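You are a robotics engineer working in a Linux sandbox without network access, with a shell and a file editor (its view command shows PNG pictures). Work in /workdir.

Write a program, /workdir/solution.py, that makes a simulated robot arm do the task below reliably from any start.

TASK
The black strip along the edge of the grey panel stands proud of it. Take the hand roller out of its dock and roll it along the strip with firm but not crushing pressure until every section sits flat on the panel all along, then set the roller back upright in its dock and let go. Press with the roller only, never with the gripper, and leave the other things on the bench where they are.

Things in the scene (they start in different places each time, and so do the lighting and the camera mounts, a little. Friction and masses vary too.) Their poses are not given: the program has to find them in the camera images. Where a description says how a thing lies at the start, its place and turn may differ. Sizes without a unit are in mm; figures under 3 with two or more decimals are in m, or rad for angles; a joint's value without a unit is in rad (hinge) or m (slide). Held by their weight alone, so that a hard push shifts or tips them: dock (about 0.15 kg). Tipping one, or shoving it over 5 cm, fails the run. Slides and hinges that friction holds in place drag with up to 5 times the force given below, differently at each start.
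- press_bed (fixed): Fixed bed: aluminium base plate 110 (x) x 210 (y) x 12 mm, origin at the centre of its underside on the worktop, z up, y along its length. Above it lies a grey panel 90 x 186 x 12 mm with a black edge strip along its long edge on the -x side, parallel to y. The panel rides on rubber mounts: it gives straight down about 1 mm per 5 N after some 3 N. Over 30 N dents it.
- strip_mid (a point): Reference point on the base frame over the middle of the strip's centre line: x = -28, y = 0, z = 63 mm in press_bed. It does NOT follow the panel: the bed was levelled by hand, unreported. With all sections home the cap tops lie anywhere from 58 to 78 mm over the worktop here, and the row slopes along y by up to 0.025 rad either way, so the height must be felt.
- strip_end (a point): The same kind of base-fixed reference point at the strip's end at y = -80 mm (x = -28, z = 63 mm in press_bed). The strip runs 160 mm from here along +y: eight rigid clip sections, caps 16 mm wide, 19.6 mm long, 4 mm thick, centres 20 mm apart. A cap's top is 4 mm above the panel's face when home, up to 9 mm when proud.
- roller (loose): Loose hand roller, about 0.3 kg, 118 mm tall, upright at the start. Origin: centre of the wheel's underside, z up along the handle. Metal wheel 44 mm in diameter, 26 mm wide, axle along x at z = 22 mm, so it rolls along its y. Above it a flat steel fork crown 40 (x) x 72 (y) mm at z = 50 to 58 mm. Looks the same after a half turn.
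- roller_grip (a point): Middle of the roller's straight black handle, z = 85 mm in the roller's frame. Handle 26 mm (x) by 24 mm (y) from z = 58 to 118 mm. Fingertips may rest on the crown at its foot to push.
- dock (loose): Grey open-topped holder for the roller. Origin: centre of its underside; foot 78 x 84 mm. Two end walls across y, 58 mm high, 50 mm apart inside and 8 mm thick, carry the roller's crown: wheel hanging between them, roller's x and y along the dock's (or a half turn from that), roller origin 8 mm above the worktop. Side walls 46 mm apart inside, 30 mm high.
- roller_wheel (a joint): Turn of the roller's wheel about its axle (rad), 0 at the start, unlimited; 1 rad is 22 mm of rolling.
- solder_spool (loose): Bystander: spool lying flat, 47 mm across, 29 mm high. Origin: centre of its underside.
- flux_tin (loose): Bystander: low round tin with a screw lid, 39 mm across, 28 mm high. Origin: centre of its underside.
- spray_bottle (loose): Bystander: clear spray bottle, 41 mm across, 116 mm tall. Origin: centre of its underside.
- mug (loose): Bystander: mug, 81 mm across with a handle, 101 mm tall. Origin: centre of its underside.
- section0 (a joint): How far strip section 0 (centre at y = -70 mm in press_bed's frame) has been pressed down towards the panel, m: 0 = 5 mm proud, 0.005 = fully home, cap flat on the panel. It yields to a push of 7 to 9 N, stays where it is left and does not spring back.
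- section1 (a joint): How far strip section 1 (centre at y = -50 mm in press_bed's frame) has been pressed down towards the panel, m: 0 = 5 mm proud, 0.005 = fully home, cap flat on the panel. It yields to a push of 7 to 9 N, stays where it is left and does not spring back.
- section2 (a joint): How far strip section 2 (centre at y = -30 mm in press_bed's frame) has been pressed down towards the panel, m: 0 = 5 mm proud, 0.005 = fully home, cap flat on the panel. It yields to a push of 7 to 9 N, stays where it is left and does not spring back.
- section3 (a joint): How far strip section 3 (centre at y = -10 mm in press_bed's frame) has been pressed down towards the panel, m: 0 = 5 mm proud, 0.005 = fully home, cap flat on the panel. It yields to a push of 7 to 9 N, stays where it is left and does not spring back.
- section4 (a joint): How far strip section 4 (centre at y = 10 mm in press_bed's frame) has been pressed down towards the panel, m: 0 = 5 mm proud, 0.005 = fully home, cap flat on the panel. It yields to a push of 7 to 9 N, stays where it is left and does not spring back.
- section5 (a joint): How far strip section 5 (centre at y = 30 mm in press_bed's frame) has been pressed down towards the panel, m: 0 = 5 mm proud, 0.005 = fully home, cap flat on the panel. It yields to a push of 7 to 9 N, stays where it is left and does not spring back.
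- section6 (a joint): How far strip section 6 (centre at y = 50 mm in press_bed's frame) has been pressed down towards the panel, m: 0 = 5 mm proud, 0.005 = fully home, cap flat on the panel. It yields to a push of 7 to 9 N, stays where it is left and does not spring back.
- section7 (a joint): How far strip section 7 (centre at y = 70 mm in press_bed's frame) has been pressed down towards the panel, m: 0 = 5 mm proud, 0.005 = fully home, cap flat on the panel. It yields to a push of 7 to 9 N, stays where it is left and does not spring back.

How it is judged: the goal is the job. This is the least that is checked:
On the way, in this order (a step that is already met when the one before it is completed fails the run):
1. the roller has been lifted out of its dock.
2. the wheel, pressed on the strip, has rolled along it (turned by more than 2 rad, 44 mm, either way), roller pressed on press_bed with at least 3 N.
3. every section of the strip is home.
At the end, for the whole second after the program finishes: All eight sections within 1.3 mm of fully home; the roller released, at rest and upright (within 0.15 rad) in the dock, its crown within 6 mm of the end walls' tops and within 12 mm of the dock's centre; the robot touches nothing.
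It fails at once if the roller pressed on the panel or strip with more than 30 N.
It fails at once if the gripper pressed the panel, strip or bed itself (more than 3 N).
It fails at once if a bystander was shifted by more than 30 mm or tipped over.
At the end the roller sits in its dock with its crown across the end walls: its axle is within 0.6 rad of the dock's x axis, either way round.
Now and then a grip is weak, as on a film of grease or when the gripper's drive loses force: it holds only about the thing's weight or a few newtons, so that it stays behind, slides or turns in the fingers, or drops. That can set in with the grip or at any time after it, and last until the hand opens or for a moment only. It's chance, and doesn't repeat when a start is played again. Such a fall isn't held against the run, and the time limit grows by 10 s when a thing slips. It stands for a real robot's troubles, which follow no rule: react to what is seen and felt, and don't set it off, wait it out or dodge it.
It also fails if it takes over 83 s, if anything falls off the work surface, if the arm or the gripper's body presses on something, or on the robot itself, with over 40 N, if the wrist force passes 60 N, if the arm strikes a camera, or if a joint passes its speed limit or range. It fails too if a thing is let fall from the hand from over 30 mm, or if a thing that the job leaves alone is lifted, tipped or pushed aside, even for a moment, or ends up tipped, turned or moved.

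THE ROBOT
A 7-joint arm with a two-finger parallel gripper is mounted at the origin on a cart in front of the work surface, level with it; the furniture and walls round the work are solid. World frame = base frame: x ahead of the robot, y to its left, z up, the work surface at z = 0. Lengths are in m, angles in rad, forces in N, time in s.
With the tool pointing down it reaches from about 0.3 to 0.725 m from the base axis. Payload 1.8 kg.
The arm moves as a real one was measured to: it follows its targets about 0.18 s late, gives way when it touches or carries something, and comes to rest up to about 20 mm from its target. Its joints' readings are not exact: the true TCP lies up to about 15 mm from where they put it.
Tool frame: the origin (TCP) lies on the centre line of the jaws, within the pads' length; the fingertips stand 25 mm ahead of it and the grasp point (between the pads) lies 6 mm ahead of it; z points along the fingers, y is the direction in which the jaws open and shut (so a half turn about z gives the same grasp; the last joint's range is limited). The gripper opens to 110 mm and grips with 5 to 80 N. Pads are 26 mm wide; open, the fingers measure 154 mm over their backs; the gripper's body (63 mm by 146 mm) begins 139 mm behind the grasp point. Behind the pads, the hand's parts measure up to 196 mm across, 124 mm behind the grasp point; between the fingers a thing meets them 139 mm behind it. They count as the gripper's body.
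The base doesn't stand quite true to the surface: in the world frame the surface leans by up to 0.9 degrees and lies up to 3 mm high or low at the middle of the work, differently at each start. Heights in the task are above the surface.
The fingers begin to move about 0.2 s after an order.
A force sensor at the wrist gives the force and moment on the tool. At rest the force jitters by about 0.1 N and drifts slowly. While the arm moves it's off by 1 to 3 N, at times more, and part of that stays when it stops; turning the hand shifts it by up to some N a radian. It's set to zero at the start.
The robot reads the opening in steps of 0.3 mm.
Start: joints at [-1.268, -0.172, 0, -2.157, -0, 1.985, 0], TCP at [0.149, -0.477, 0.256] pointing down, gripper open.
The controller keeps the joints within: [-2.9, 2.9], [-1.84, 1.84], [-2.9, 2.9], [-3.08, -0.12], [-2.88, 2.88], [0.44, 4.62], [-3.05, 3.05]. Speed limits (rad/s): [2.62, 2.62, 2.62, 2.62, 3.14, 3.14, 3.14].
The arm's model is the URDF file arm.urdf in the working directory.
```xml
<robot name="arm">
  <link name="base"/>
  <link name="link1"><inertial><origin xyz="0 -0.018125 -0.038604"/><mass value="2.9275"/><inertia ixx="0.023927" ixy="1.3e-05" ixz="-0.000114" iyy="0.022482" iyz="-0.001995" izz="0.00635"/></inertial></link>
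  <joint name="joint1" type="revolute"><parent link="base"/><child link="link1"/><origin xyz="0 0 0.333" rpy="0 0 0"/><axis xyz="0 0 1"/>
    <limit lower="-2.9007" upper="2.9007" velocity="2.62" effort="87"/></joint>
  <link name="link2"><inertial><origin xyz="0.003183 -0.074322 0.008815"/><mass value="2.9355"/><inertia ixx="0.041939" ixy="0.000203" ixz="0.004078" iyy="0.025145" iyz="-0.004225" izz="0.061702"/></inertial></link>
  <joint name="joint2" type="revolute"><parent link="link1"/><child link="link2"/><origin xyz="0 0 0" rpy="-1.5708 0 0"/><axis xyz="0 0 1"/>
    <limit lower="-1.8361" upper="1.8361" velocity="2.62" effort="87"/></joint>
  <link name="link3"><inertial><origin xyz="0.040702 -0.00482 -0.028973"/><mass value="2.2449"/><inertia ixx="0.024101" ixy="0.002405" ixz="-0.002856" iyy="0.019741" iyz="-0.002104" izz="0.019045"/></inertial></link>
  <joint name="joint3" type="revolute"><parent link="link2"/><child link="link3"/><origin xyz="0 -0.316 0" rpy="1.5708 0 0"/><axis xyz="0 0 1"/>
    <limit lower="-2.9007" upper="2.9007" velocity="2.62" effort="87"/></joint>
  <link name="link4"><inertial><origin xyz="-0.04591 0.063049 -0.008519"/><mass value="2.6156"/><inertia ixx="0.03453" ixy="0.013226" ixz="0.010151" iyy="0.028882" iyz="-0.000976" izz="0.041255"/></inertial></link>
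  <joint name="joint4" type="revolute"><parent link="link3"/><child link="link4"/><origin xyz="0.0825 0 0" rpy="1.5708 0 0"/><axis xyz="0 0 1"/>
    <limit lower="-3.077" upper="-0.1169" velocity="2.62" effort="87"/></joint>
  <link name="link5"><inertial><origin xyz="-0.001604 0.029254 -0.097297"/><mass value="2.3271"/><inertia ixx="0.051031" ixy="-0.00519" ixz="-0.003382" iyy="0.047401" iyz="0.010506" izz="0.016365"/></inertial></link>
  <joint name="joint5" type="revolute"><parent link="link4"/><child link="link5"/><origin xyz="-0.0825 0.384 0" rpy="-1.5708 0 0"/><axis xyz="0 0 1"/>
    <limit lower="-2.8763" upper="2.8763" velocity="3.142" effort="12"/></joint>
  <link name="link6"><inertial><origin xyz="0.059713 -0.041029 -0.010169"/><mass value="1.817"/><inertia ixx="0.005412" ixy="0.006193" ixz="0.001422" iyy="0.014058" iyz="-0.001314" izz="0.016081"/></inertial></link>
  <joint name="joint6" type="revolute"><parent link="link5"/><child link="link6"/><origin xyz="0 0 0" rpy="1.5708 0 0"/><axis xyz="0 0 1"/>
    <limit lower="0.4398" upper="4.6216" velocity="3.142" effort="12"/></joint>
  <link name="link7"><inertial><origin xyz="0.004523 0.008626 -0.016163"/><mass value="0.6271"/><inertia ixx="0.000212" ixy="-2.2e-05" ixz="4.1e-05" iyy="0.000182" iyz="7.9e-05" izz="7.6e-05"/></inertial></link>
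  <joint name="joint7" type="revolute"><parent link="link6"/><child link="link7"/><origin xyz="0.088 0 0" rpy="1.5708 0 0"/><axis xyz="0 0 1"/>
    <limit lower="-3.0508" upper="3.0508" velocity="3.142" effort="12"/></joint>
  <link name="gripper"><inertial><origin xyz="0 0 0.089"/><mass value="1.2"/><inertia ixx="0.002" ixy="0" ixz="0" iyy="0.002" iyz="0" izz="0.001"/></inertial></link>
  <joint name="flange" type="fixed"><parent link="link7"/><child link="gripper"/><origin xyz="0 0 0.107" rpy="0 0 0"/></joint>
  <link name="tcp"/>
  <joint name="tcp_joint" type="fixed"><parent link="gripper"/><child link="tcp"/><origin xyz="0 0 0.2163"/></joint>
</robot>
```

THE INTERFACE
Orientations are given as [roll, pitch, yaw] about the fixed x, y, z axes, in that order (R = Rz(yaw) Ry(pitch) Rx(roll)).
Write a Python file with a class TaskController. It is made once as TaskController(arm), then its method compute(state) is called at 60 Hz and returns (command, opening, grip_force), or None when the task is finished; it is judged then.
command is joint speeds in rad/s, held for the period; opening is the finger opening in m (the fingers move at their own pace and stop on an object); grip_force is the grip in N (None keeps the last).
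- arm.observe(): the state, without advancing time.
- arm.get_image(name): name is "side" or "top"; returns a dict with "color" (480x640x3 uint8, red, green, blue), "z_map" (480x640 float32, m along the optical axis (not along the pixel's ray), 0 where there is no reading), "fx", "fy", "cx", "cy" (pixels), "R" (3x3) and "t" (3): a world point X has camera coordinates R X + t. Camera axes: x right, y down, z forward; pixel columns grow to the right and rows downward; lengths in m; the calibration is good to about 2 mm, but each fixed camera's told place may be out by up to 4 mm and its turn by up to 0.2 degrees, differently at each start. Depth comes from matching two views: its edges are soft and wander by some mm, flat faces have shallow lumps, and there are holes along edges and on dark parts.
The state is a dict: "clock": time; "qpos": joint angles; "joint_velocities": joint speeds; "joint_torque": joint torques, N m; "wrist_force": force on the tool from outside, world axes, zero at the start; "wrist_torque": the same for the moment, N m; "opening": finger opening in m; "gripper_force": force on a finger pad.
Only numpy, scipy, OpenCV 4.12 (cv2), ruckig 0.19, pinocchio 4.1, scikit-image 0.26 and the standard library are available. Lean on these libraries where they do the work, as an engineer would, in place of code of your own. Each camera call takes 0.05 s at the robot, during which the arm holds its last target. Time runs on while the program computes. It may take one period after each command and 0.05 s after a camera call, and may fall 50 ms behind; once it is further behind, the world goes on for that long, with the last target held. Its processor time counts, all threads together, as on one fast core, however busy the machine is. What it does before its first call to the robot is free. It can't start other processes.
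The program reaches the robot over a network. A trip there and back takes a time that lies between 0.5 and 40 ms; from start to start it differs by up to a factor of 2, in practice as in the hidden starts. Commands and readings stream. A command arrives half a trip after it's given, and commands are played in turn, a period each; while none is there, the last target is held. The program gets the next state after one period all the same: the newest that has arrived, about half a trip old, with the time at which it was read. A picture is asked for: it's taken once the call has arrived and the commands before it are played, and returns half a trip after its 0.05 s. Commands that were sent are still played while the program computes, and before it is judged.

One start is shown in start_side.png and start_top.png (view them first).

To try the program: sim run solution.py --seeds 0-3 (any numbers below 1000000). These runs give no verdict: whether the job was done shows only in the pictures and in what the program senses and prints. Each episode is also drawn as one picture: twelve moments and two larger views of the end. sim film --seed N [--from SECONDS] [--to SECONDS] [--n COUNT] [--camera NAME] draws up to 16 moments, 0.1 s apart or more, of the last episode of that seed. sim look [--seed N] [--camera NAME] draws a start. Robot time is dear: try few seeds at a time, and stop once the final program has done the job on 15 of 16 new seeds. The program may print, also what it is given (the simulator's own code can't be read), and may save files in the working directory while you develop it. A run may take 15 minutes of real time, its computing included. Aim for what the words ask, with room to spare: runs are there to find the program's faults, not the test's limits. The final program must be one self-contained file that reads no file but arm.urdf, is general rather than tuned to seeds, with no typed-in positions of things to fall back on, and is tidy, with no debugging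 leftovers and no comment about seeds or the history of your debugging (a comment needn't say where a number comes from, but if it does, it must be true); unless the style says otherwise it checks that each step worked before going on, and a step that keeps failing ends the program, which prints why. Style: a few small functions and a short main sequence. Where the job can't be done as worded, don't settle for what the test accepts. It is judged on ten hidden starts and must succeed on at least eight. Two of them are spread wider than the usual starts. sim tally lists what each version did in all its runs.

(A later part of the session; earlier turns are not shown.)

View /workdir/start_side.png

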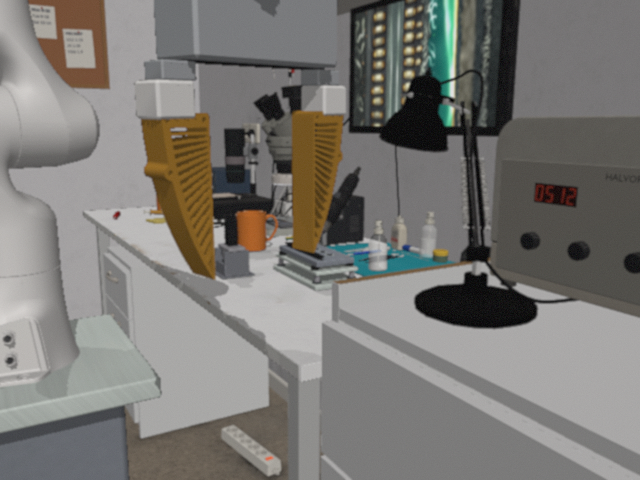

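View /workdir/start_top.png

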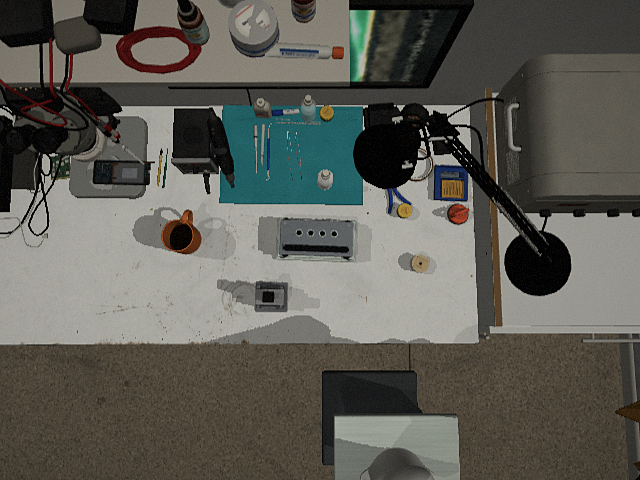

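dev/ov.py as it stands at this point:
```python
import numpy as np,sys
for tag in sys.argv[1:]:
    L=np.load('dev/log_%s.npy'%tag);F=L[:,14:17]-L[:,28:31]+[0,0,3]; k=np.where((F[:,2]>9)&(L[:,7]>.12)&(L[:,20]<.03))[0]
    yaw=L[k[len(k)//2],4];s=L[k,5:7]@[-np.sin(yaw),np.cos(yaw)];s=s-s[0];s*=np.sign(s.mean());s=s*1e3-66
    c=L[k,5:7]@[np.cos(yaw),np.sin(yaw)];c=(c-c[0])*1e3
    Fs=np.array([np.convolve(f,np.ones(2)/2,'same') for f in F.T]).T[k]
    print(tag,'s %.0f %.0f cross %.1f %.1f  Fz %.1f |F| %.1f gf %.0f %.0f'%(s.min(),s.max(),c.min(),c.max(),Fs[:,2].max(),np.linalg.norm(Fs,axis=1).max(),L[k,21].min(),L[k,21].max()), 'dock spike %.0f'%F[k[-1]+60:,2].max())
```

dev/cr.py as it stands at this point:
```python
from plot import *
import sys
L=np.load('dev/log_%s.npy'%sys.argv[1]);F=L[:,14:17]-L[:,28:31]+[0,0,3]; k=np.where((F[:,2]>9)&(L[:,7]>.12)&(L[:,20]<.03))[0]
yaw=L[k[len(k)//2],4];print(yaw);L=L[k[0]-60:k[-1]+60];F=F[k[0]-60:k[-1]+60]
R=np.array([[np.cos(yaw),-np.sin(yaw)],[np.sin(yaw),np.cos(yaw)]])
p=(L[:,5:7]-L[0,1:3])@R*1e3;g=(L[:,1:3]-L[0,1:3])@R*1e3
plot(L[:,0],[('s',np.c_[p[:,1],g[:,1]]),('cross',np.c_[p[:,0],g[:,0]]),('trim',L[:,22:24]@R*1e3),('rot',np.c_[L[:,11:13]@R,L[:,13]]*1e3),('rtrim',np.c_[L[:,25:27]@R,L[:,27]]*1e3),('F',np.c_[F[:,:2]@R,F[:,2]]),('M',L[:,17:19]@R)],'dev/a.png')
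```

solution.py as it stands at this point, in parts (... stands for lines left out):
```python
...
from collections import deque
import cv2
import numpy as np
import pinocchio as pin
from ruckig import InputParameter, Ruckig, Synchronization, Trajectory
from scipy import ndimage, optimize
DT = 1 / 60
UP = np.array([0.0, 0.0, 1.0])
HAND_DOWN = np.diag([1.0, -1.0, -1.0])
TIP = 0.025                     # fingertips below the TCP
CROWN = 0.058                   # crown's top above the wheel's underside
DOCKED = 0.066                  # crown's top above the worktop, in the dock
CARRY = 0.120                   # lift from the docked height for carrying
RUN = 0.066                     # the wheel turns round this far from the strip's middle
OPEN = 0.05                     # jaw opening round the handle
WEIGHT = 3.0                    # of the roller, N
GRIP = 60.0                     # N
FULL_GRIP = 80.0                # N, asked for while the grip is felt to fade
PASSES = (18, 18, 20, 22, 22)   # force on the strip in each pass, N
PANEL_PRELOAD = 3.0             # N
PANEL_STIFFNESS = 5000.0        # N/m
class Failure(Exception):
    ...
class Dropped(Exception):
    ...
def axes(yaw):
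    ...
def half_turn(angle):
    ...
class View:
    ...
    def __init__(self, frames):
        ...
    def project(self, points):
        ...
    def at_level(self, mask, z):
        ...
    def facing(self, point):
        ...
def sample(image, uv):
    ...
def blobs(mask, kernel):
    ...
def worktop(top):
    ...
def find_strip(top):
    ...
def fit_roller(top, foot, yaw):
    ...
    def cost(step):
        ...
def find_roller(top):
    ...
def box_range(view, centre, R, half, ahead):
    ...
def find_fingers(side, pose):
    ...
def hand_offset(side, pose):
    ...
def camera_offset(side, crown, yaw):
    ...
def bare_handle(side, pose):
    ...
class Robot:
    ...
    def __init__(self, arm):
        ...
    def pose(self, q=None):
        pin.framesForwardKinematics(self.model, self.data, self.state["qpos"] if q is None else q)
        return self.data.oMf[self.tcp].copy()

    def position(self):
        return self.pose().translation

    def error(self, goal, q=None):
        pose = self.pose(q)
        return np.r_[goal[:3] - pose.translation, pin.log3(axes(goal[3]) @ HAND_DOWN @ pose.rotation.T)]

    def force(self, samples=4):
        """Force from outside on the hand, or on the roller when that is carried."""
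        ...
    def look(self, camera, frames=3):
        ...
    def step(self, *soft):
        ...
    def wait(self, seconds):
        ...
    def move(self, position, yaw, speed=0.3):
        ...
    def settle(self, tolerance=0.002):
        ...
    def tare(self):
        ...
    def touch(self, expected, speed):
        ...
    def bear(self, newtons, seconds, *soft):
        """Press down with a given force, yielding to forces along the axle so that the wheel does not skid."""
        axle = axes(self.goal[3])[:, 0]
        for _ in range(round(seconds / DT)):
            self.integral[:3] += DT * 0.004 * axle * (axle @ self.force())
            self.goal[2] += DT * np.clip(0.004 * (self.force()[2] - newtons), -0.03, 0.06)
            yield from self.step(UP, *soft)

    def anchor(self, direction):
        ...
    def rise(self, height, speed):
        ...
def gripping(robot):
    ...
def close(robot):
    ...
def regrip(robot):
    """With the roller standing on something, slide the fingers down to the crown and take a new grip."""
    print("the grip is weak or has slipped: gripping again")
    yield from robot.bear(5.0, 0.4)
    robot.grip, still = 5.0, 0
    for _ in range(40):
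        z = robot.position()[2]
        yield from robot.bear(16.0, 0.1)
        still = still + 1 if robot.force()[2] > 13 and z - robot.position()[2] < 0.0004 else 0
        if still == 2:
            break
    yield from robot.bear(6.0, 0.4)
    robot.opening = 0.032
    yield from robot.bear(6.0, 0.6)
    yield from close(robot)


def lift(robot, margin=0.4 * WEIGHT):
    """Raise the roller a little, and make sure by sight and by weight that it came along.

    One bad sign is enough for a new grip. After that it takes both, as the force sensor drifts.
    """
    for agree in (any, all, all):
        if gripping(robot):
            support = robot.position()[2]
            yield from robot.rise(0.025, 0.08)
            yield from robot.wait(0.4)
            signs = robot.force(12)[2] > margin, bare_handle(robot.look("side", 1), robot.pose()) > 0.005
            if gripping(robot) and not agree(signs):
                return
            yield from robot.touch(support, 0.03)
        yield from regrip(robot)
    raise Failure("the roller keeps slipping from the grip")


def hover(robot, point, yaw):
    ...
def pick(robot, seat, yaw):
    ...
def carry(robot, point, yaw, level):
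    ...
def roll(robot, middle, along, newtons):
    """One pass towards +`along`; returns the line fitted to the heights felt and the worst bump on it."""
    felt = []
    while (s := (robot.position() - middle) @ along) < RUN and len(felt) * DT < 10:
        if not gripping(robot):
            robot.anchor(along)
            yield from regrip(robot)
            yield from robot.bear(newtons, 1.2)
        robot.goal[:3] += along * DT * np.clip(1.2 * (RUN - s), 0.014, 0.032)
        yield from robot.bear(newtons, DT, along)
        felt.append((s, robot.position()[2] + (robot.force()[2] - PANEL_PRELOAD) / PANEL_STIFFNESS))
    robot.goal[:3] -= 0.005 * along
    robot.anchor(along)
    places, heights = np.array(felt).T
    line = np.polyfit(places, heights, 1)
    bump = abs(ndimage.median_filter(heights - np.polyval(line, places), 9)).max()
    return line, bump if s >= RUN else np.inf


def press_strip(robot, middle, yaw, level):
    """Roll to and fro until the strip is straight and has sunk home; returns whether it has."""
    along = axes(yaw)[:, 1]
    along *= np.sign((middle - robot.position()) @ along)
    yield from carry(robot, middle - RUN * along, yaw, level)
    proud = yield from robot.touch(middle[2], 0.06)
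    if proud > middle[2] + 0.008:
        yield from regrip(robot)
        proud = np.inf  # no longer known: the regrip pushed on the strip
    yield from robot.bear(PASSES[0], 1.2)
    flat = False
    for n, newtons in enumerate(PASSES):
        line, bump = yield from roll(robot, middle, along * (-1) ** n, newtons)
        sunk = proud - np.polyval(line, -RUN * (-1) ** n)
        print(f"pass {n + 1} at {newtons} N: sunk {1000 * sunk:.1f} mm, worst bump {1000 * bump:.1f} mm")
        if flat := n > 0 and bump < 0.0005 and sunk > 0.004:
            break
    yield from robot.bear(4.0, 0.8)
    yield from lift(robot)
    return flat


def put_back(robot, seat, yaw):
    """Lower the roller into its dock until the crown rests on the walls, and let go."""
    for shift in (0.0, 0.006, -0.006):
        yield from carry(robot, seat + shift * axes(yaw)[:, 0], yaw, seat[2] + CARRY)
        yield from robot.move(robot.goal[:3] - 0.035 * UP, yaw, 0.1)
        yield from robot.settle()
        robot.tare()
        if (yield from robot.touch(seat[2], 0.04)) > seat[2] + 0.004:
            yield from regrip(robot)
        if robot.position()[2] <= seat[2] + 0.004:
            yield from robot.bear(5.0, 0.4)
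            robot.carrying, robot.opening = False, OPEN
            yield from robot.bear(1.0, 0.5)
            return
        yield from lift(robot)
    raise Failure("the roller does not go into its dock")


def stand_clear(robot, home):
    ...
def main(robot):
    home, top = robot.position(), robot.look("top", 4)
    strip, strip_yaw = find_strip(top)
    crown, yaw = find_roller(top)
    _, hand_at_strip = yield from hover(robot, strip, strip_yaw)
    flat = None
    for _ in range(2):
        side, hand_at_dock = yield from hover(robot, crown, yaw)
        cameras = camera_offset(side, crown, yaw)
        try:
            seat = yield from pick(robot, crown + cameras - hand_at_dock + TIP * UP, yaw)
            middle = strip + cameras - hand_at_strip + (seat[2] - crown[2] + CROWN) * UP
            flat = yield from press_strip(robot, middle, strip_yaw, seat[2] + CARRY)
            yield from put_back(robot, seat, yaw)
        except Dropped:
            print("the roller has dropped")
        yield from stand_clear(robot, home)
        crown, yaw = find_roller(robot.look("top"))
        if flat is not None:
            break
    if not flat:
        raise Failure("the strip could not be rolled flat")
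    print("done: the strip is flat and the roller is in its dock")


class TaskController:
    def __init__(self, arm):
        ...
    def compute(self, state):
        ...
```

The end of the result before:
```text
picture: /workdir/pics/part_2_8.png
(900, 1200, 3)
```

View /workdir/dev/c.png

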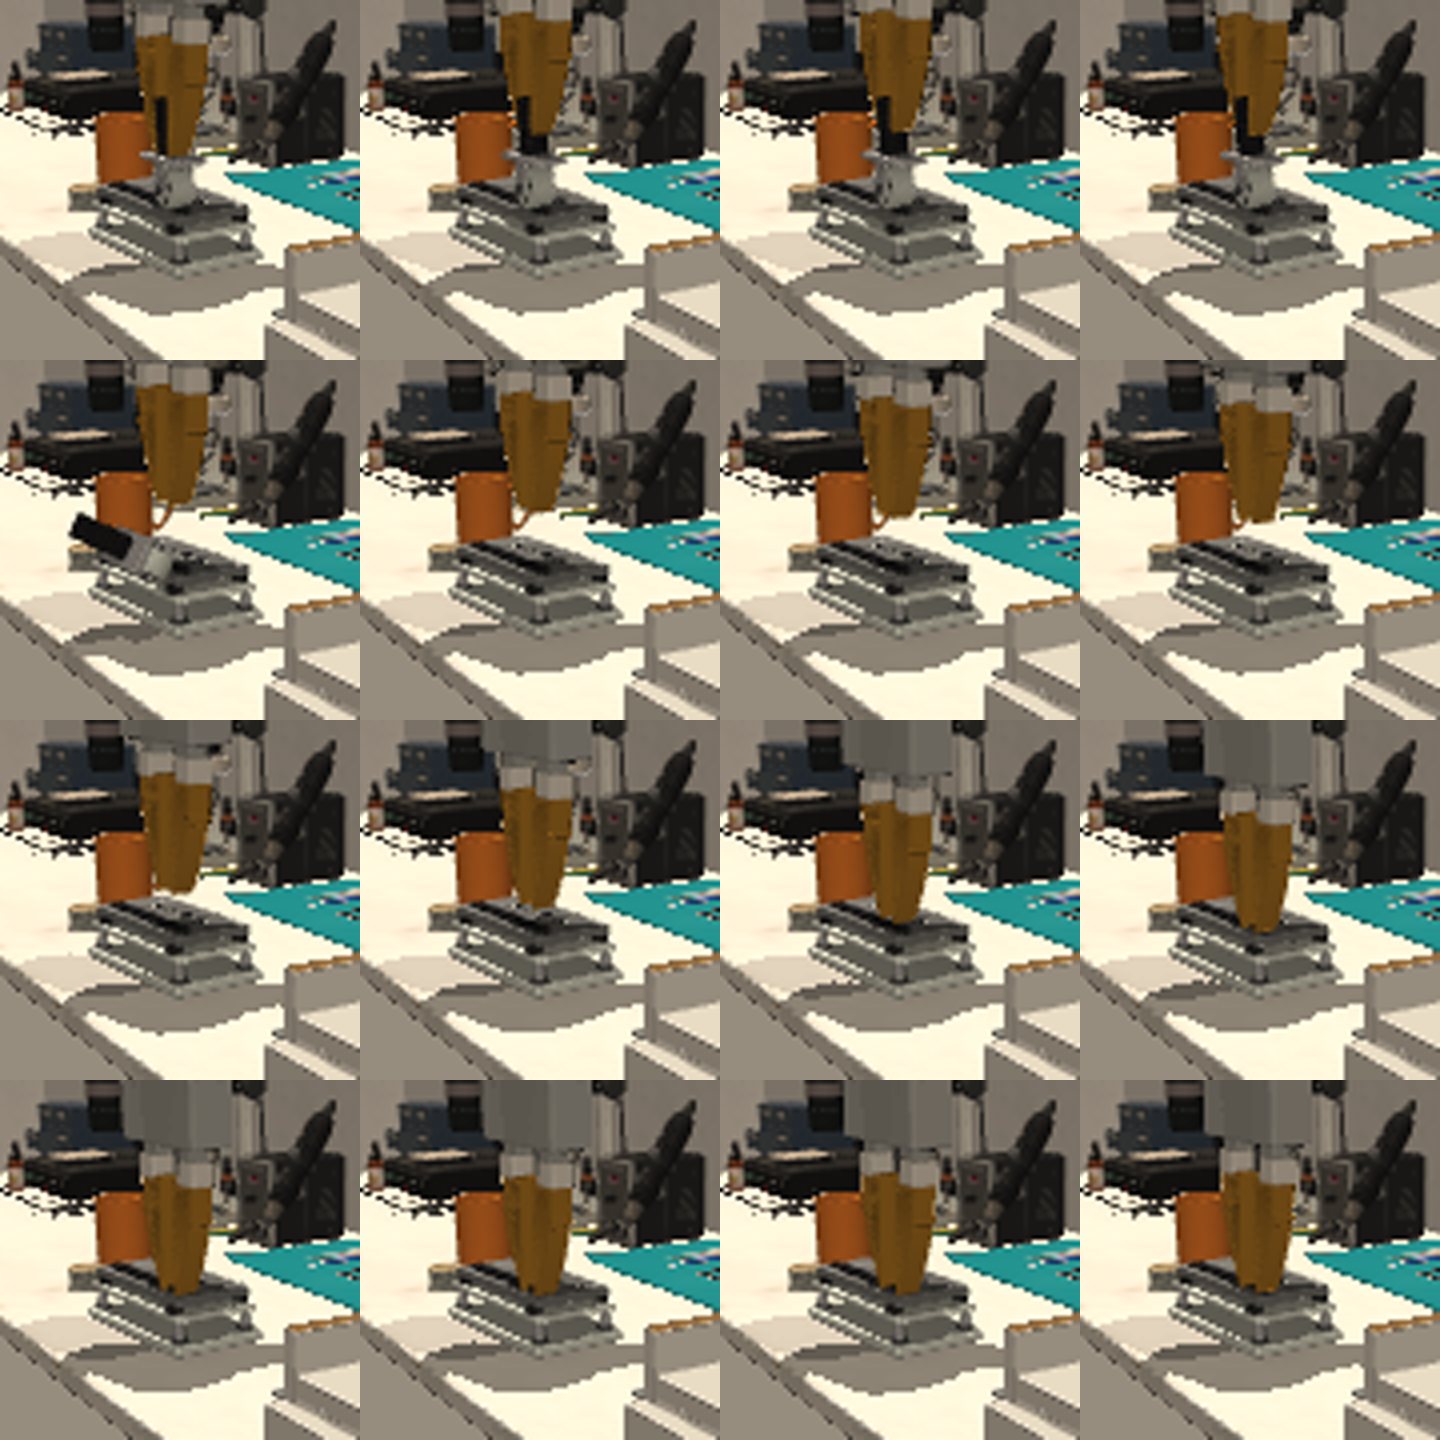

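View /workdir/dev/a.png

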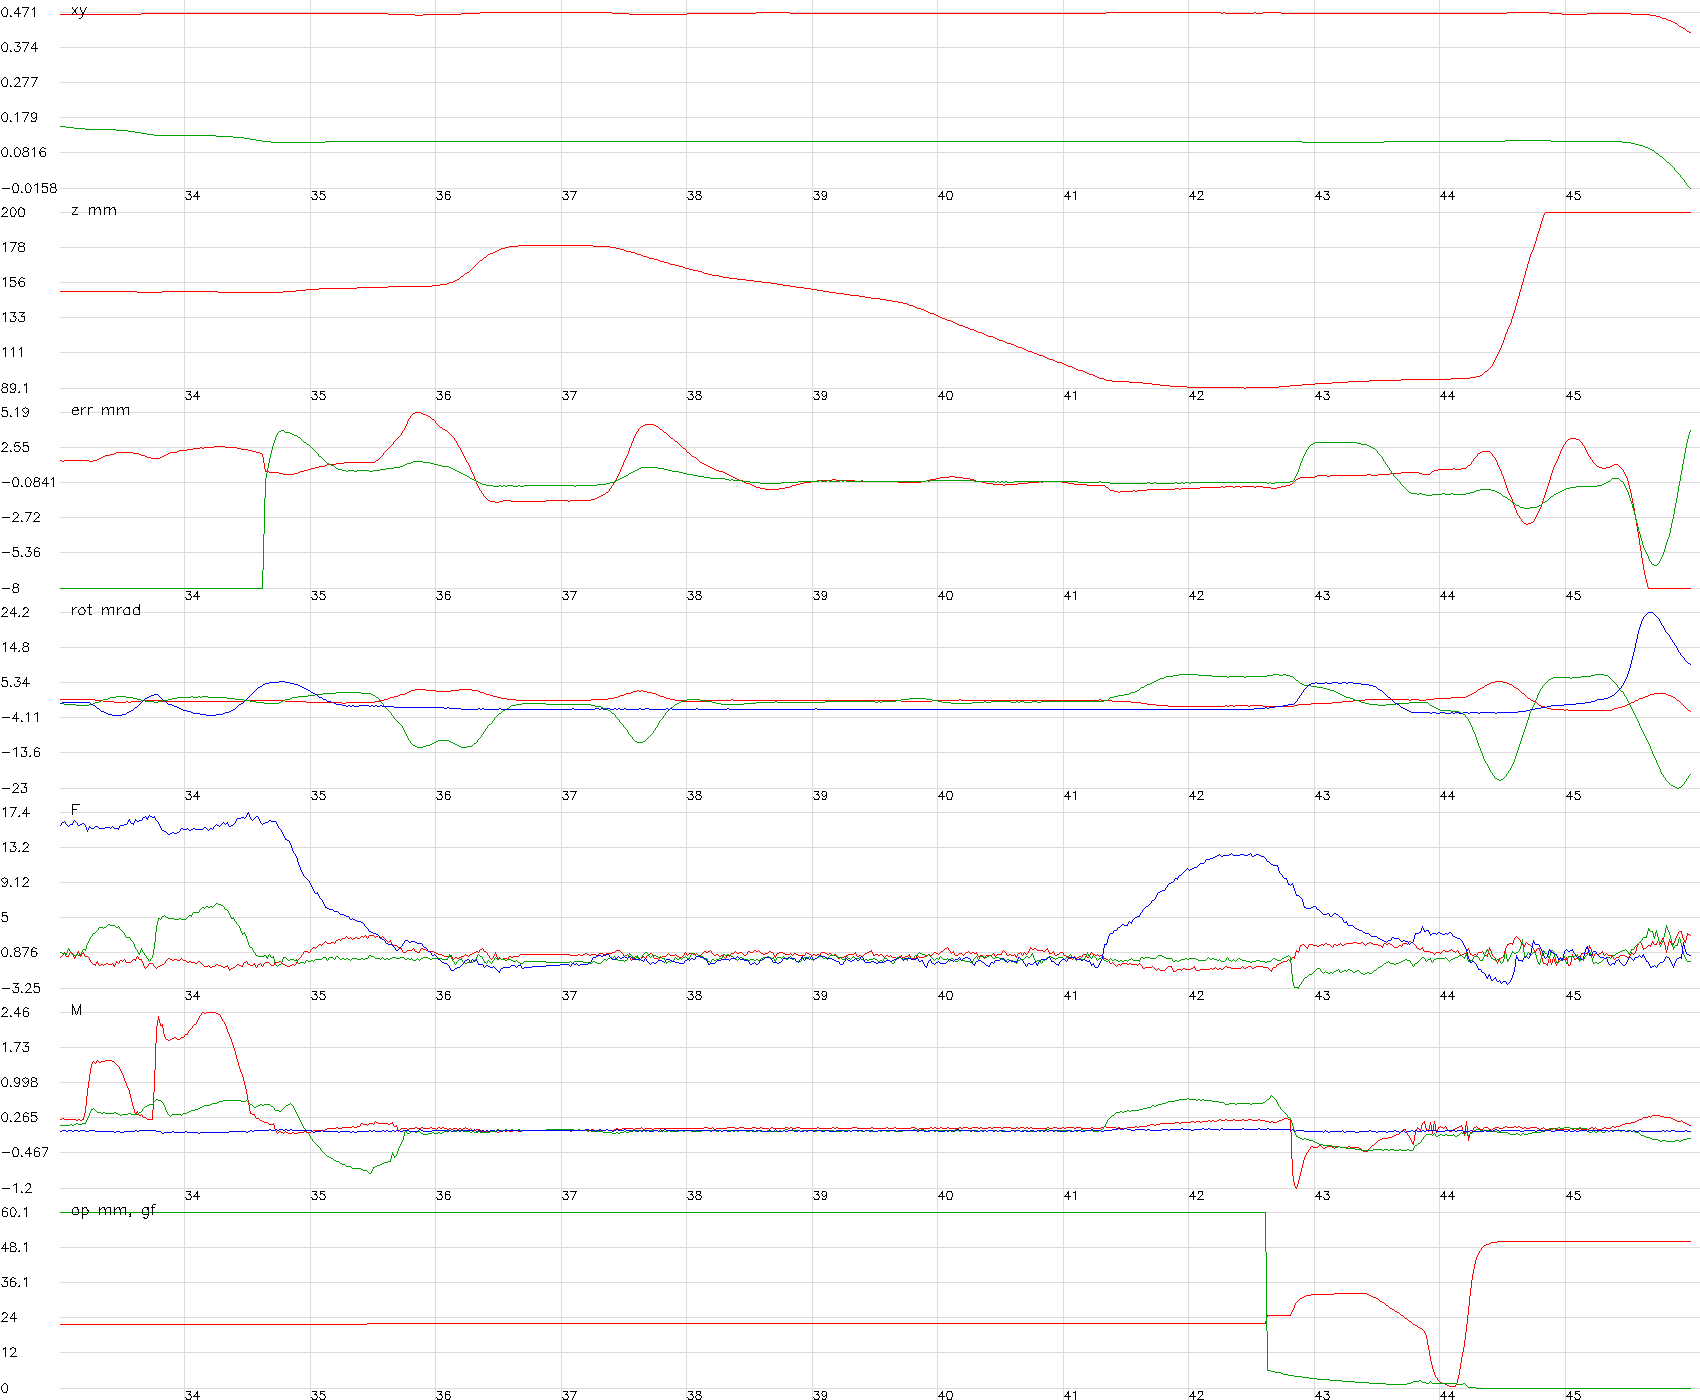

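```bash
cd /workdir; python - <<'E'
s=open('solution.py').read()
def rep(a,b):
    global s
    assert s.count(a)==1,a
    s=s.replace(a,b)
rep('''    def error(self, goal, q=None):''','''    def axle(self):
        return axes(self.goal[3])[:, 0]

    def error(self, goal, q=None):''')
rep("        axle = axes(self.goal[3])[:, 0]\n","        axle = self.axle()\n")
rep("DT * 0.004 * axle *","DT * 0.005 * axle *")
rep("robot.bear(4.0, 0.8)","robot.bear(5.0, 1.5, robot.axle())")
rep("robot.bear(PASSES[0], 1.2)","robot.bear(PASSES[0], 1.2, robot.axle())")
rep("robot.bear(newtons, 1.2)","robot.bear(newtons, 1.2, robot.axle())")
rep('''    yield from robot.bear(5.0, 0.4)
    robot.grip, still''','''    yield from robot.bear(8.0, 0.4, robot.axle())
    robot.grip, still''')
rep("robot.bear(16.0, 0.1)","robot.bear(16.0, 0.1, robot.axle())")
rep("robot.bear(6.0, 0.4)","robot.bear(7.0, 0.8, robot.axle())")
rep("robot.bear(6.0, 0.6)","robot.bear(7.0, 0.6, robot.axle())")
rep("robot.rise(0.025, 0.08)","robot.rise(0.02, 0.08)")
rep('''        if flat := n > 0 and bump < 0.0005 and sunk > 0.004:
''','''        flat = n > 0 and bump < 0.0005 and sunk > 0.004
        if flat:
''')
rep("    flat = False\n    for n,","    for n,")
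rep("    flat = None\n    for _ in range(2):","    flat = None  # until the strip has been rolled\n    for _ in range(2):")
open('solution.py','w').write(s)
E
inj(){ (cat solution.py dev/tail.py; echo "MODE='$1'"; cat dev/inject.py) > dev/inj_$1.py; sim run dev/inj_$1.py --seeds $2; }
inj AB 8,16; python dev/ov.py 521 217; python dev/cr.py 217
```

View /workdir/dev/a.png

```text
seed 8: ran (55.37 s, 1.12 s of it while the program computed)
  peaks (forces smoothed over 0.04 s; joint_speed as a share of its limit): {'wrist_N': 18.63, 'joint_speed': 0.56}
  printed:
      find_roller (array([ 0.5011, -0.1098,  0.0692]), np.float64(-0.09074425043822032))
      hand_offset [-0.0031  0.0006  0.    ]
      hand_offset [-0.0005  0.0004  0.    ]
      camera_offset [ 0.0036 -0.0042  0.    ]
      bare_handle 0.003
    the grip is weak or has slipped: gripping again
      bare_handle 0.0
    pass 1 at 18 N: sunk 3.2 mm, worst bump 1.1 mm
    pass 2 at 18 N: sunk 5.4 mm, worst bump 0.2 mm
      bare_handle 0.015
    the grip is weak or has slipped: gripping again
      bare_handle 0.0
      find_roller (array([ 0.4995, -0.1082,  0.0693]), np.float64(-0.07586728802244291))
    done: the strip is flat and the roller is in its dock
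    tag 521
seed 16: ran (60.0 s, 1.27 s of it while the program computed)
  peaks (forces smoothed over 0.04 s; joint_speed as a share of its limit): {'wrist_N': 17.81, 'joint_speed': 0.61}
  printed:
      find_roller (array([0.5059, 0.4829, 0.0678]), np.float64(0.26709319040486235))
      hand_offset [-0.0055  0.0042  0.    ]
      hand_offset [-0.0069 -0.0001  0.    ]
      camera_offset [ 0.0026  0.0045 -0.    ]
      bare_handle 0.017
    the grip is weak or has slipped: gripping again
      bare_handle 0.0
    pass 1 at 18 N: sunk 4.4 mm, worst bump 0.3 mm
    pass 2 at 18 N: sunk 4.5 mm, worst bump 0.2 mm
      bare_handle 0.019
    the grip is weak or has slipped: gripping again
      bare_handle 0.0
    the grip is weak or has slipped: gripping again
      find_roller (array([0.5012, 0.4828, 0.0678]), np.float64(0.1933772060469705))
    done: the strip is flat and the roller is in its dock
    tag 217
seed 8 drawn, picture: /workdir/pics/film_38_8.png
seed 16 drawn, picture: /workdir/pics/film_38_16.png
2 run
521 s -69 72 cross -1.8 1.4  Fz 21.2 |F| 21.4 gf 3 60 dock spike 6
217 s -70 70 cross -5.9 0.0  Fz 21.7 |F| 21.9 gf 60 60 dock spike 15
-0.19222812750080812
```

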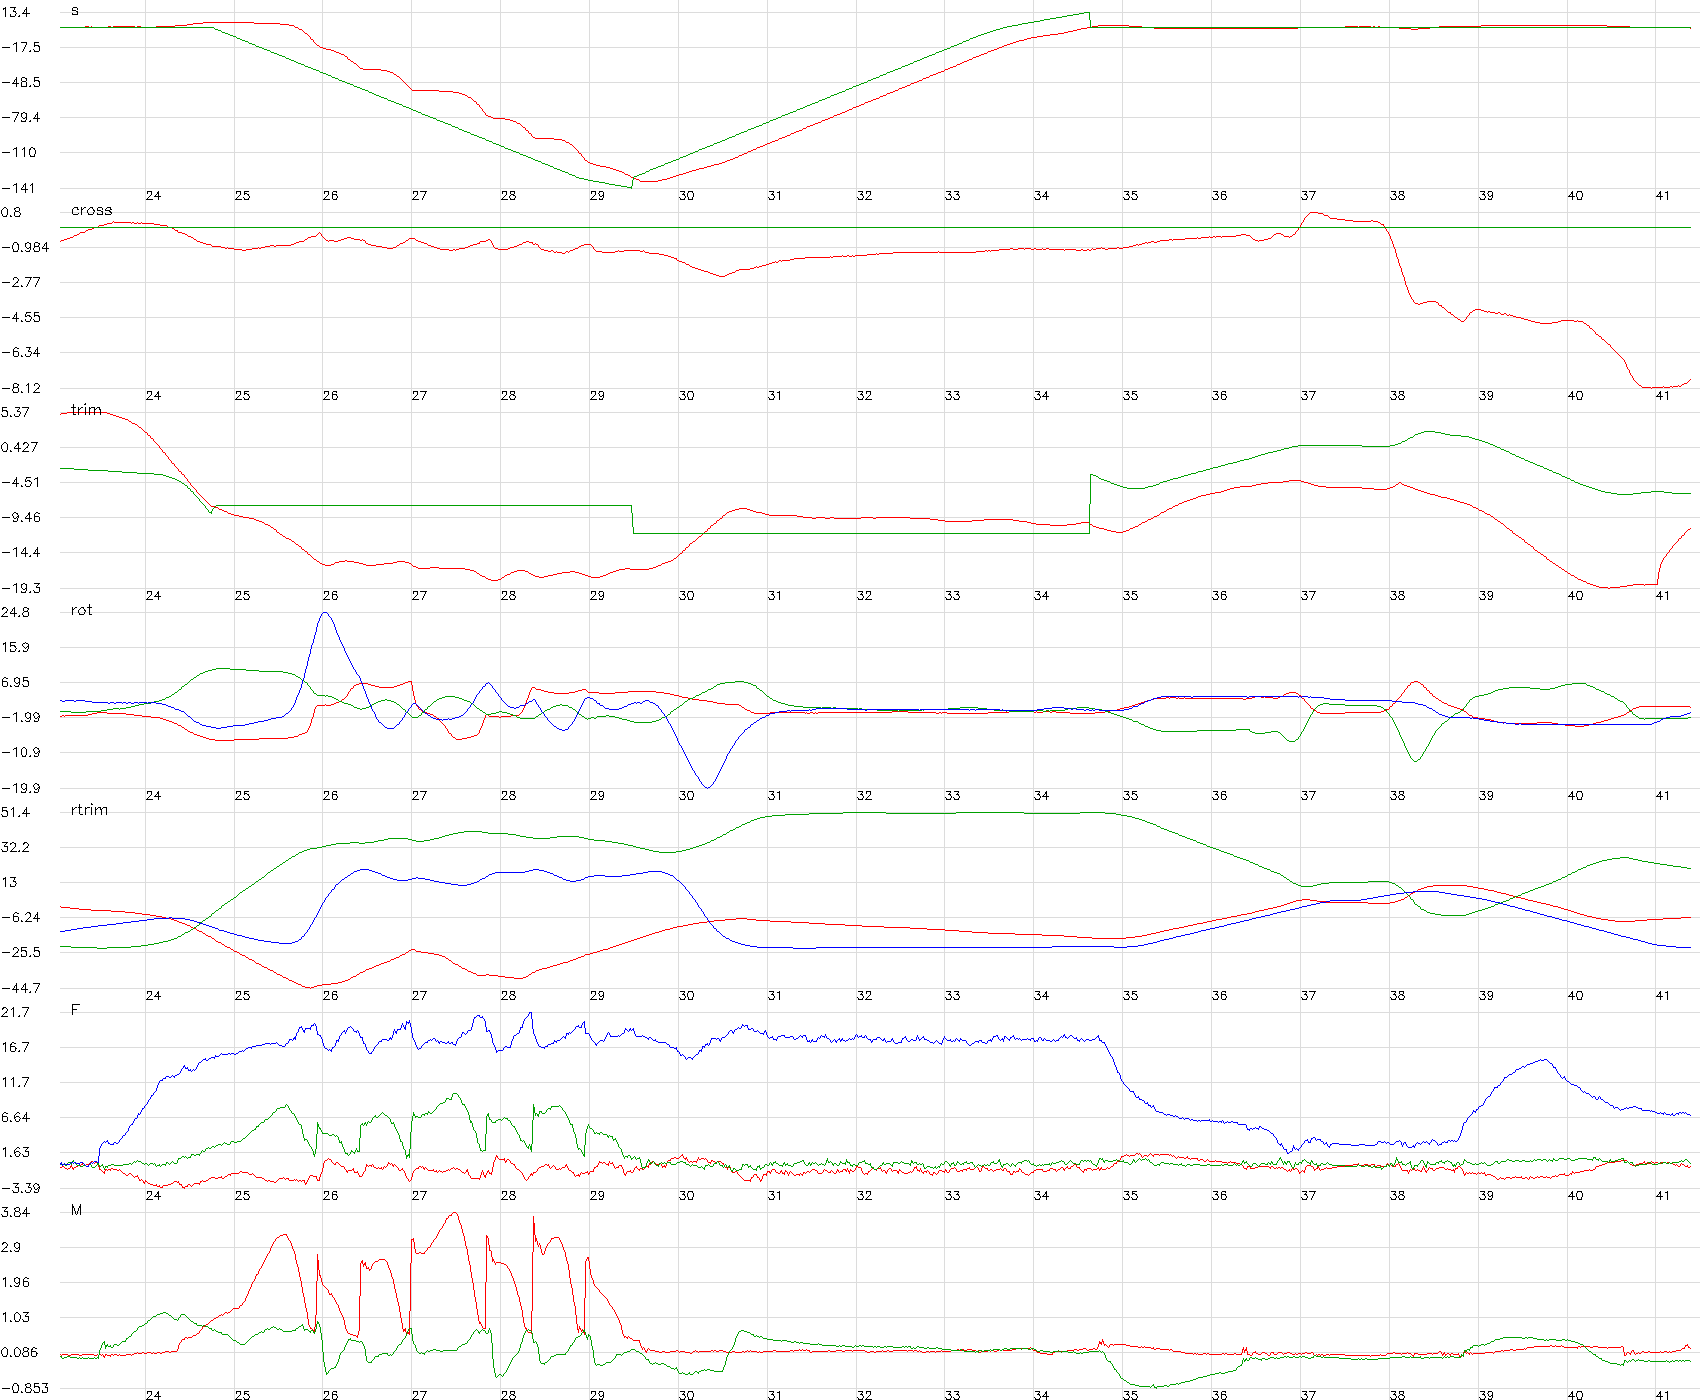

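```bash
cd /workdir; python - <<'E'
s=open('solution.py').read()
for a in ("8.0, 0.4","16.0, 0.1","7.0, 0.8","7.0, 0.6"):
    assert s.count(a+", robot.axle())")==1
    s=s.replace(a+", robot.axle())",a+")")
s=s.replace("robot.touch(support, 0.03)","robot.touch(support, 0.02)")
open('solution.py','w').write(s)
E
sim run solution.py --seeds 100-107
```

```text
seed 100: ran (43.87 s, 1.46 s of it while the program computed)
  peaks (forces smoothed over 0.04 s; joint_speed as a share of its limit): {'wrist_N': 19.0, 'joint_speed': 0.56}
  printed:
    pass 1 at 18 N: sunk 3.3 mm, worst bump 1.7 mm
    pass 2 at 18 N: sunk 5.5 mm, worst bump 0.2 mm
    done: the strip is flat and the roller is in its dock
seed 101: ran (44.01 s, 1.66 s of it while the program computed)
  peaks (forces smoothed over 0.04 s; joint_speed as a share of its limit): {'wrist_N': 19.64, 'joint_speed': 0.58}
  printed:
    pass 1 at 18 N: sunk 3.2 mm, worst bump 0.9 mm
    pass 2 at 18 N: sunk 4.6 mm, worst bump 0.2 mm
    done: the strip is flat and the roller is in its dock
seed 102: ran (44.43 s, 1.29 s of it while the program computed)
  peaks (forces smoothed over 0.04 s; joint_speed as a share of its limit): {'wrist_N': 17.54, 'joint_speed': 0.59}
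  printed:
    pass 1 at 18 N: sunk 3.7 mm, worst bump 1.5 mm
    pass 2 at 18 N: sunk 5.6 mm, worst bump 0.2 mm
    done: the strip is flat and the roller is in its dock
seed 103: ran (44.4 s, 1.72 s of it while the program computed)
  peaks (forces smoothed over 0.04 s; joint_speed as a share of its limit): {'wrist_N': 18.25, 'joint_speed': 0.59}
  printed:
    pass 1 at 18 N: sunk 2.7 mm, worst bump 1.9 mm
    pass 2 at 18 N: sunk 5.2 mm, worst bump 0.2 mm
    done: the strip is flat and the roller is in its dock
seed 104: ran (44.61 s, 1.23 s of it while the program computed)
  peaks (forces smoothed over 0.04 s; joint_speed as a share of its limit): {'wrist_N': 18.98, 'joint_speed': 0.54}
  printed:
    pass 1 at 18 N: sunk 2.6 mm, worst bump 1.7 mm
    pass 2 at 18 N: sunk 4.7 mm, worst bump 0.3 mm
    done: the strip is flat and the roller is in its dock
seed 105: ran (44.15 s, 0.48 s of it while the program computed)
  peaks (forces smoothed over 0.04 s; joint_speed as a share of its limit): {'wrist_N': 18.66, 'joint_speed': 0.57}
  printed:
    pass 1 at 18 N: sunk 4.9 mm, worst bump 0.8 mm
    pass 2 at 18 N: sunk 5.6 mm, worst bump 0.2 mm
    done: the strip is flat and the roller is in its dock
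seed 106: ran (44.34 s, 1.76 s of it while the program computed)
  peaks (forces smoothed over 0.04 s; joint_speed as a share of its limit): {'wrist_N': 17.29, 'joint_speed': 0.53}
  printed:
    pass 1 at 18 N: sunk 2.6 mm, worst bump 1.2 mm
    pass 2 at 18 N: sunk 4.6 mm, worst bump 0.2 mm
    done: the strip is flat and the roller is in its dock
seed 107: ran (44.86 s, 1.17 s of it while the program computed)
  peaks (forces smoothed over 0.04 s; joint_speed as a share of its limit): {'wrist_N': 21.52, 'joint_speed': 0.58}
  printed:
    pass 1 at 18 N: sunk 5.5 mm, worst bump 0.2 mm
    pass 2 at 18 N: sunk 5.6 mm, worst bump 0.1 mm
    done: the strip is flat and the roller is in its dock
seed 100 drawn, picture: /workdir/pics/film_46_100.png
seed 101 drawn, picture: /workdir/pics/film_46_101.png
seed 102 drawn, picture: /workdir/pics/film_46_102.png
seed 103 drawn, picture: /workdir/pics/film_46_103.png
seed 104 drawn, picture: /workdir/pics/film_46_104.png
seed 105 drawn, picture: /workdir/pics/film_46_105.png
seed 106 drawn, picture: /workdir/pics/film_46_106.png
seed 107 drawn, picture: /workdir/pics/film_46_107.png
8 run
```

```bash
cd /workdir; sim run solution.py --seeds 108-115 | grep -v drawn; python - <<'E'
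import cv2,glob,numpy as np
T=[]
for s in range(100,116):
    im=cv2.imread(glob.glob('pics/film_*_%d.png'%s)[-1]);t=cv2.resize(im[675+130:675+340,110:460],None,fx=1.35,fy=1.35,interpolation=cv2.INTER_CUBIC);cv2.putText(t,str(s),(5,20),0,.7,(0,0,255),2);T.append(t)
cv2.imwrite('dev/c.png',np.vstack([np.hstack(T[i:i+4]) for i in range(0,16,4)]))
T=[]
for s in range(100,116):
    im=cv2.imread(glob.glob('pics/film_*_%d.png'%s)[-1]);t=cv2.resize(im[675+175:675+325,600+170:600+400],None,fx=2,fy=2,interpolation=cv2.INTER_CUBIC);cv2.putText(t,str(s),(5,20),0,.7,(0,0,255),2);T.append(t)
cv2.imwrite('dev/b.png',np.vstack([np.hstack(T[i:i+4]) for i in range(0,16,4)]))
E
```

View /workdir/dev/c.png

```text
seed 108: ran (44.16 s, 1.14 s of it while the program computed)
  peaks (forces smoothed over 0.04 s; joint_speed as a share of its limit): {'wrist_N': 18.07, 'joint_speed': 0.55}
  printed:
    pass 1 at 18 N: sunk 5.0 mm, worst bump 0.2 mm
    pass 2 at 18 N: sunk 5.2 mm, worst bump 0.2 mm
    done: the strip is flat and the roller is in its dock
seed 109: ran (43.6 s, 1.64 s of it while the program computed)
  peaks (forces smoothed over 0.04 s; joint_speed as a share of its limit): {'wrist_N': 19.1, 'joint_speed': 0.56}
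  printed:
    pass 1 at 18 N: sunk 3.1 mm, worst bump 2.0 mm
    pass 2 at 18 N: sunk 5.4 mm, worst bump 0.2 mm
    done: the strip is flat and the roller is in its dock
seed 110: ran (44.91 s, 1.65 s of it while the program computed)
  peaks (forces smoothed over 0.04 s; joint_speed as a share of its limit): {'wrist_N': 17.85, 'joint_speed': 0.54}
  printed:
    pass 1 at 18 N: sunk 3.4 mm, worst bump 1.7 mm
    pass 2 at 18 N: sunk 5.6 mm, worst bump 0.1 mm
    done: the strip is flat and the roller is in its dock
seed 111: ran (44.53 s, 1.54 s of it while the program computed)
  peaks (forces smoothed over 0.04 s; joint_speed as a share of its limit): {'wrist_N': 18.05, 'joint_speed': 0.55}
  printed:
    pass 1 at 18 N: sunk 3.7 mm, worst bump 1.5 mm
    pass 2 at 18 N: sunk 5.5 mm, worst bump 0.2 mm
    done: the strip is flat and the roller is in its dock
seed 112: ran (42.86 s, 1.2 s of it while the program computed)
  peaks (forces smoothed over 0.04 s; joint_speed as a share of its limit): {'wrist_N': 17.93, 'joint_speed': 0.54}
  printed:
    pass 1 at 18 N: sunk 3.4 mm, worst bump 2.3 mm
    pass 2 at 18 N: sunk 6.7 mm, worst bump 0.2 mm
    done: the strip is flat and the roller is in its dock
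seed 113: ran (45.06 s, 1.48 s of it while the program computed)
  peaks (forces smoothed over 0.04 s; joint_speed as a share of its limit): {'wrist_N': 20.17, 'joint_speed': 0.58}
  printed:
    pass 1 at 18 N: sunk 3.8 mm, worst bump 0.6 mm
    pass 2 at 18 N: sunk 4.4 mm, worst bump 0.2 mm
    done: the strip is flat and the roller is in its dock
seed 114: ran (43.51 s, 1.5 s of it while the program computed)
  peaks (forces smoothed over 0.04 s; joint_speed as a share of its limit): {'wrist_N': 18.91, 'joint_speed': 0.54}
  printed:
    pass 1 at 18 N: sunk 3.6 mm, worst bump 1.9 mm
    pass 2 at 18 N: sunk 5.7 mm, worst bump 0.1 mm
    done: the strip is flat and the roller is in its dock
seed 115: ran (44.73 s, 1.02 s of it while the program computed)
  peaks (forces smoothed over 0.04 s; joint_speed as a share of its limit): {'wrist_N': 17.25, 'joint_speed': 0.56}
  printed:
    pass 1 at 18 N: sunk 3.5 mm, worst bump 2.3 mm
    pass 2 at 18 N: sunk 5.4 mm, worst bump 0.1 mm
    done: the strip is flat and the roller is in its dock
8 run
```

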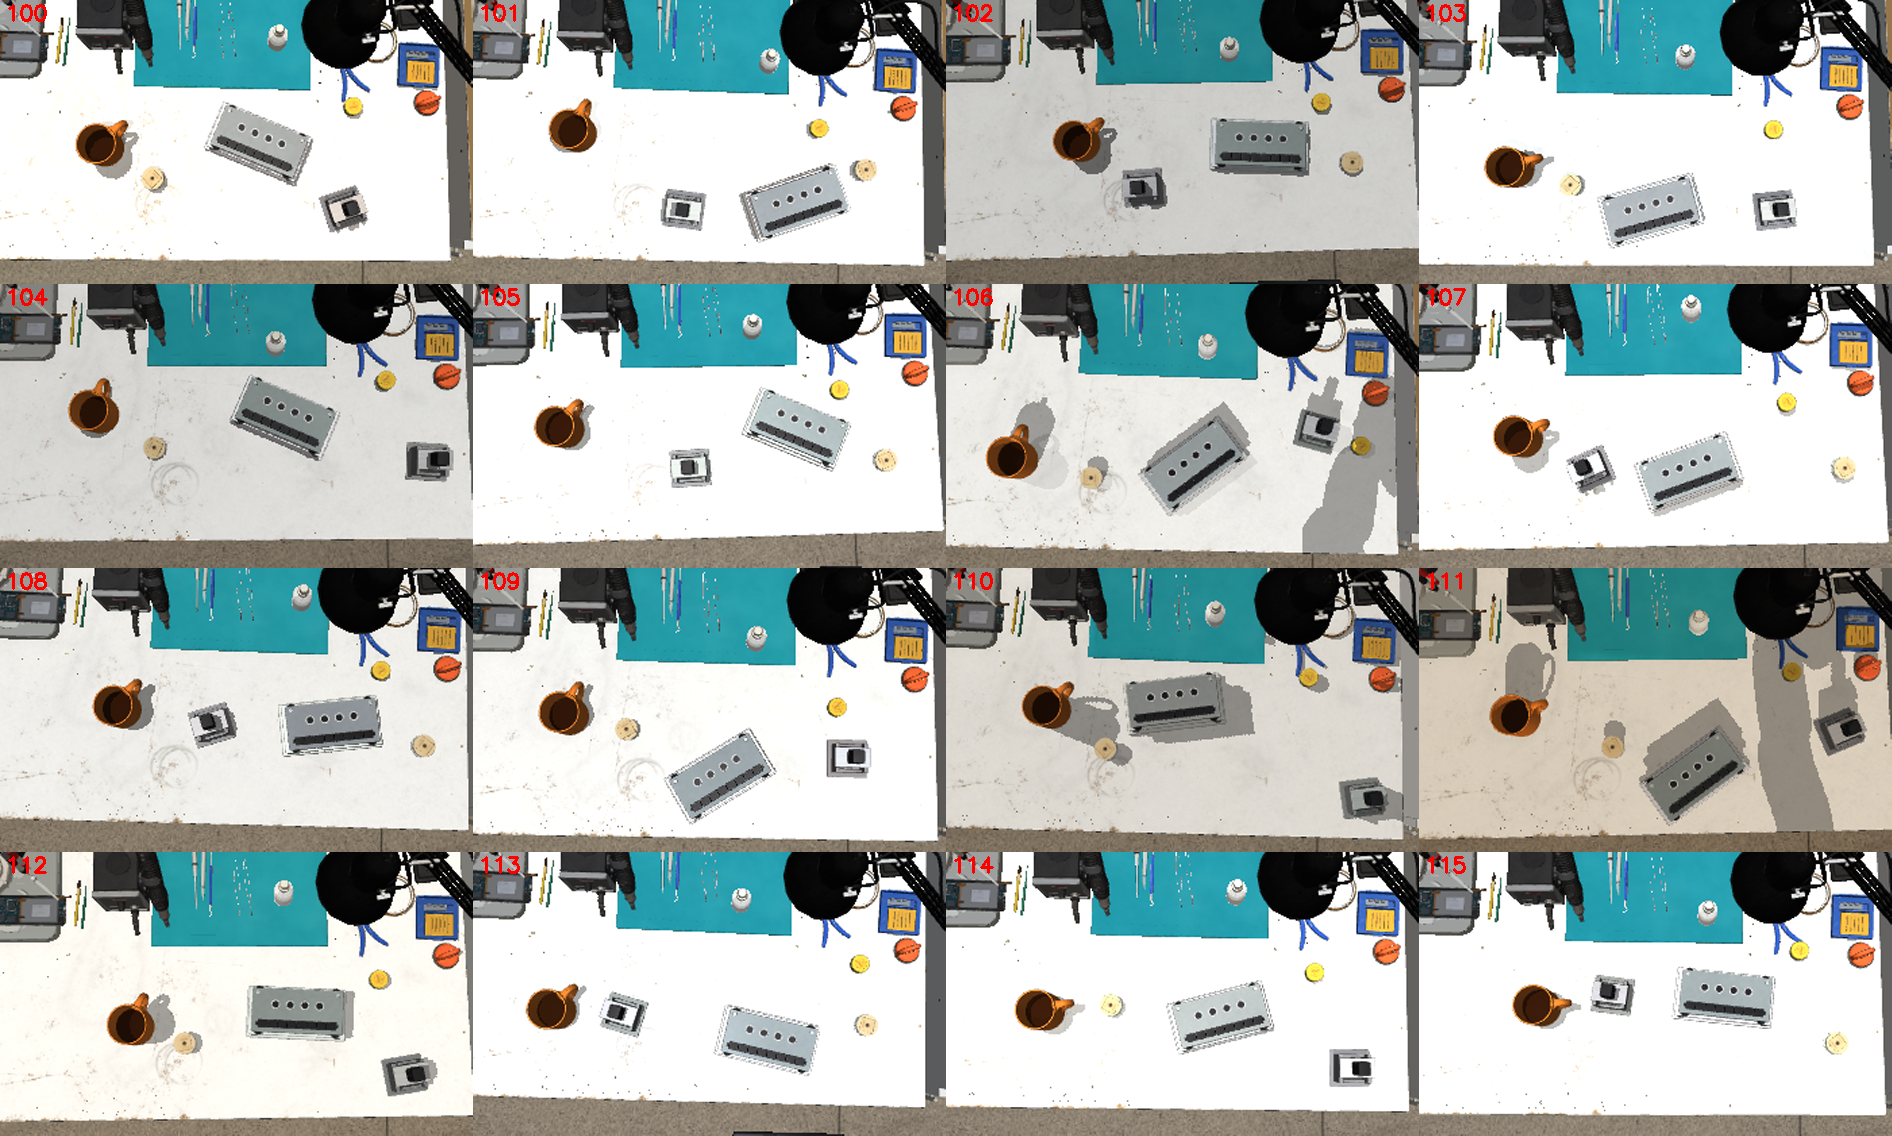

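```bash
cd /workdir; sim tally; grep -n -i "print\|seed\|open(" solution.py; wc -l solution.py; sed -n 1,32p solution.py; rm -f dev/*.pkl; rm -rf __pycache__
```

```text
versions 1-3: 12 runs
version 4, dev/dbg.py: 1 runs, on seeds 7; peak wrist force 19 N, highest fall 0 mm, largest shift of a thing to be left alone 0 mm
version 5, dev/dbg.py: 4 runs, on seeds 0-3; peak wrist force 24 N, highest fall 0 mm, largest shift of a thing to be left alone 0 mm
version 6, dev/dbg.py: 4 runs, on seeds 1-2,5,8; peak wrist force 19 N, highest fall 0 mm, largest shift of a thing to be left alone 0 mm
version 7, dev/dbg.py: 8 runs, on seeds 9-16; peak wrist force 20 N, highest fall 0 mm, largest shift of a thing to be left alone 0 mm
version 8, dev/inj_AB.py: 1 runs, on seeds 16; peak wrist force 20 N, highest fall 0 mm, largest shift of a thing to be left alone 0 mm
version 9, dev/inj_C.py: 1 runs, on seeds 11; peak wrist force 19 N, highest fall 0 mm, largest shift of a thing to be left alone 0 mm
version 10, dev/inj_D.py: 1 runs, on seeds 5; peak wrist force 19 N, highest fall 0 mm, largest shift of a thing to be left alone 0 mm
version 11, dev/inj_C.py: 1 runs, on seeds 11; peak wrist force 19 N, highest fall 0 mm, largest shift of a thing to be left alone 0 mm
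version 12, dev/inj_AB.py: 1 runs, on seeds 8; peak wrist force 19 N, highest fall 690 mm, largest shift of a thing to be left alone 0 mm
version 13, dev/inj_AB.py: 2 runs, on seeds 8,11; peak wrist force 19 N, highest fall 416 mm, largest shift of a thing to be left alone 0 mm
version 14, dev/inj_AB.py: 2 runs, on seeds 8,16; peak wrist force 19 N, highest fall 0 mm, largest shift of a thing to be left alone 0 mm
version 15, solution.py as it stands: 16 runs, on seeds 100-115; peak wrist force 22 N, highest fall 0 mm, largest shift of a thing to be left alone 0 mm
370:    print("the grip is weak or has slipped: gripping again")
465:        print(f"pass {n + 1} at {newtons} N: sunk {1000 * sunk:.1f} mm, worst bump {1000 * bump:.1f} mm")
515:            print("the roller has dropped")
522:    print("done: the strip is flat and the roller is in its dock")
535:            print("stopped:", reason)
536 solution.py
"""Take the hand roller from its dock, roll the edge strip home and put the roller back.

The top camera finds the strip and the roller. The side camera shows where the fingers really
are and whether the roller has slid in them. Heights, and the strip's flatness, are felt.
"""
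from collections import deque

import cv2
import numpy as np
import pinocchio as pin
from ruckig import InputParameter, Ruckig, Synchronization, Trajectory
from scipy import ndimage, optimize

DT = 1 / 60
UP = np.array([0.0, 0.0, 1.0])
HAND_DOWN = np.diag([1.0, -1.0, -1.0])
TIP = 0.025                     # fingertips below the TCP
CROWN = 0.058                   # crown's top above the wheel's underside
DOCKED = 0.066                  # crown's top above the worktop, in the dock
CARRY = 0.120                   # lift from the docked height for carrying
RUN = 0.066                     # the wheel turns round this far from the strip's middle
OPEN = 0.05                     # jaw opening round the handle
WEIGHT = 3.0                    # of the roller, N
GRIP = 60.0                     # N
FULL_GRIP = 80.0                # N, asked for while the grip is felt to fade
PASSES = (18, 18, 20, 22, 22)   # force on the strip in each pass, N
PANEL_PRELOAD = 3.0             # N
PANEL_STIFFNESS = 5000.0        # N/m


class Failure(Exception):
    """A step that could not be done."""
```

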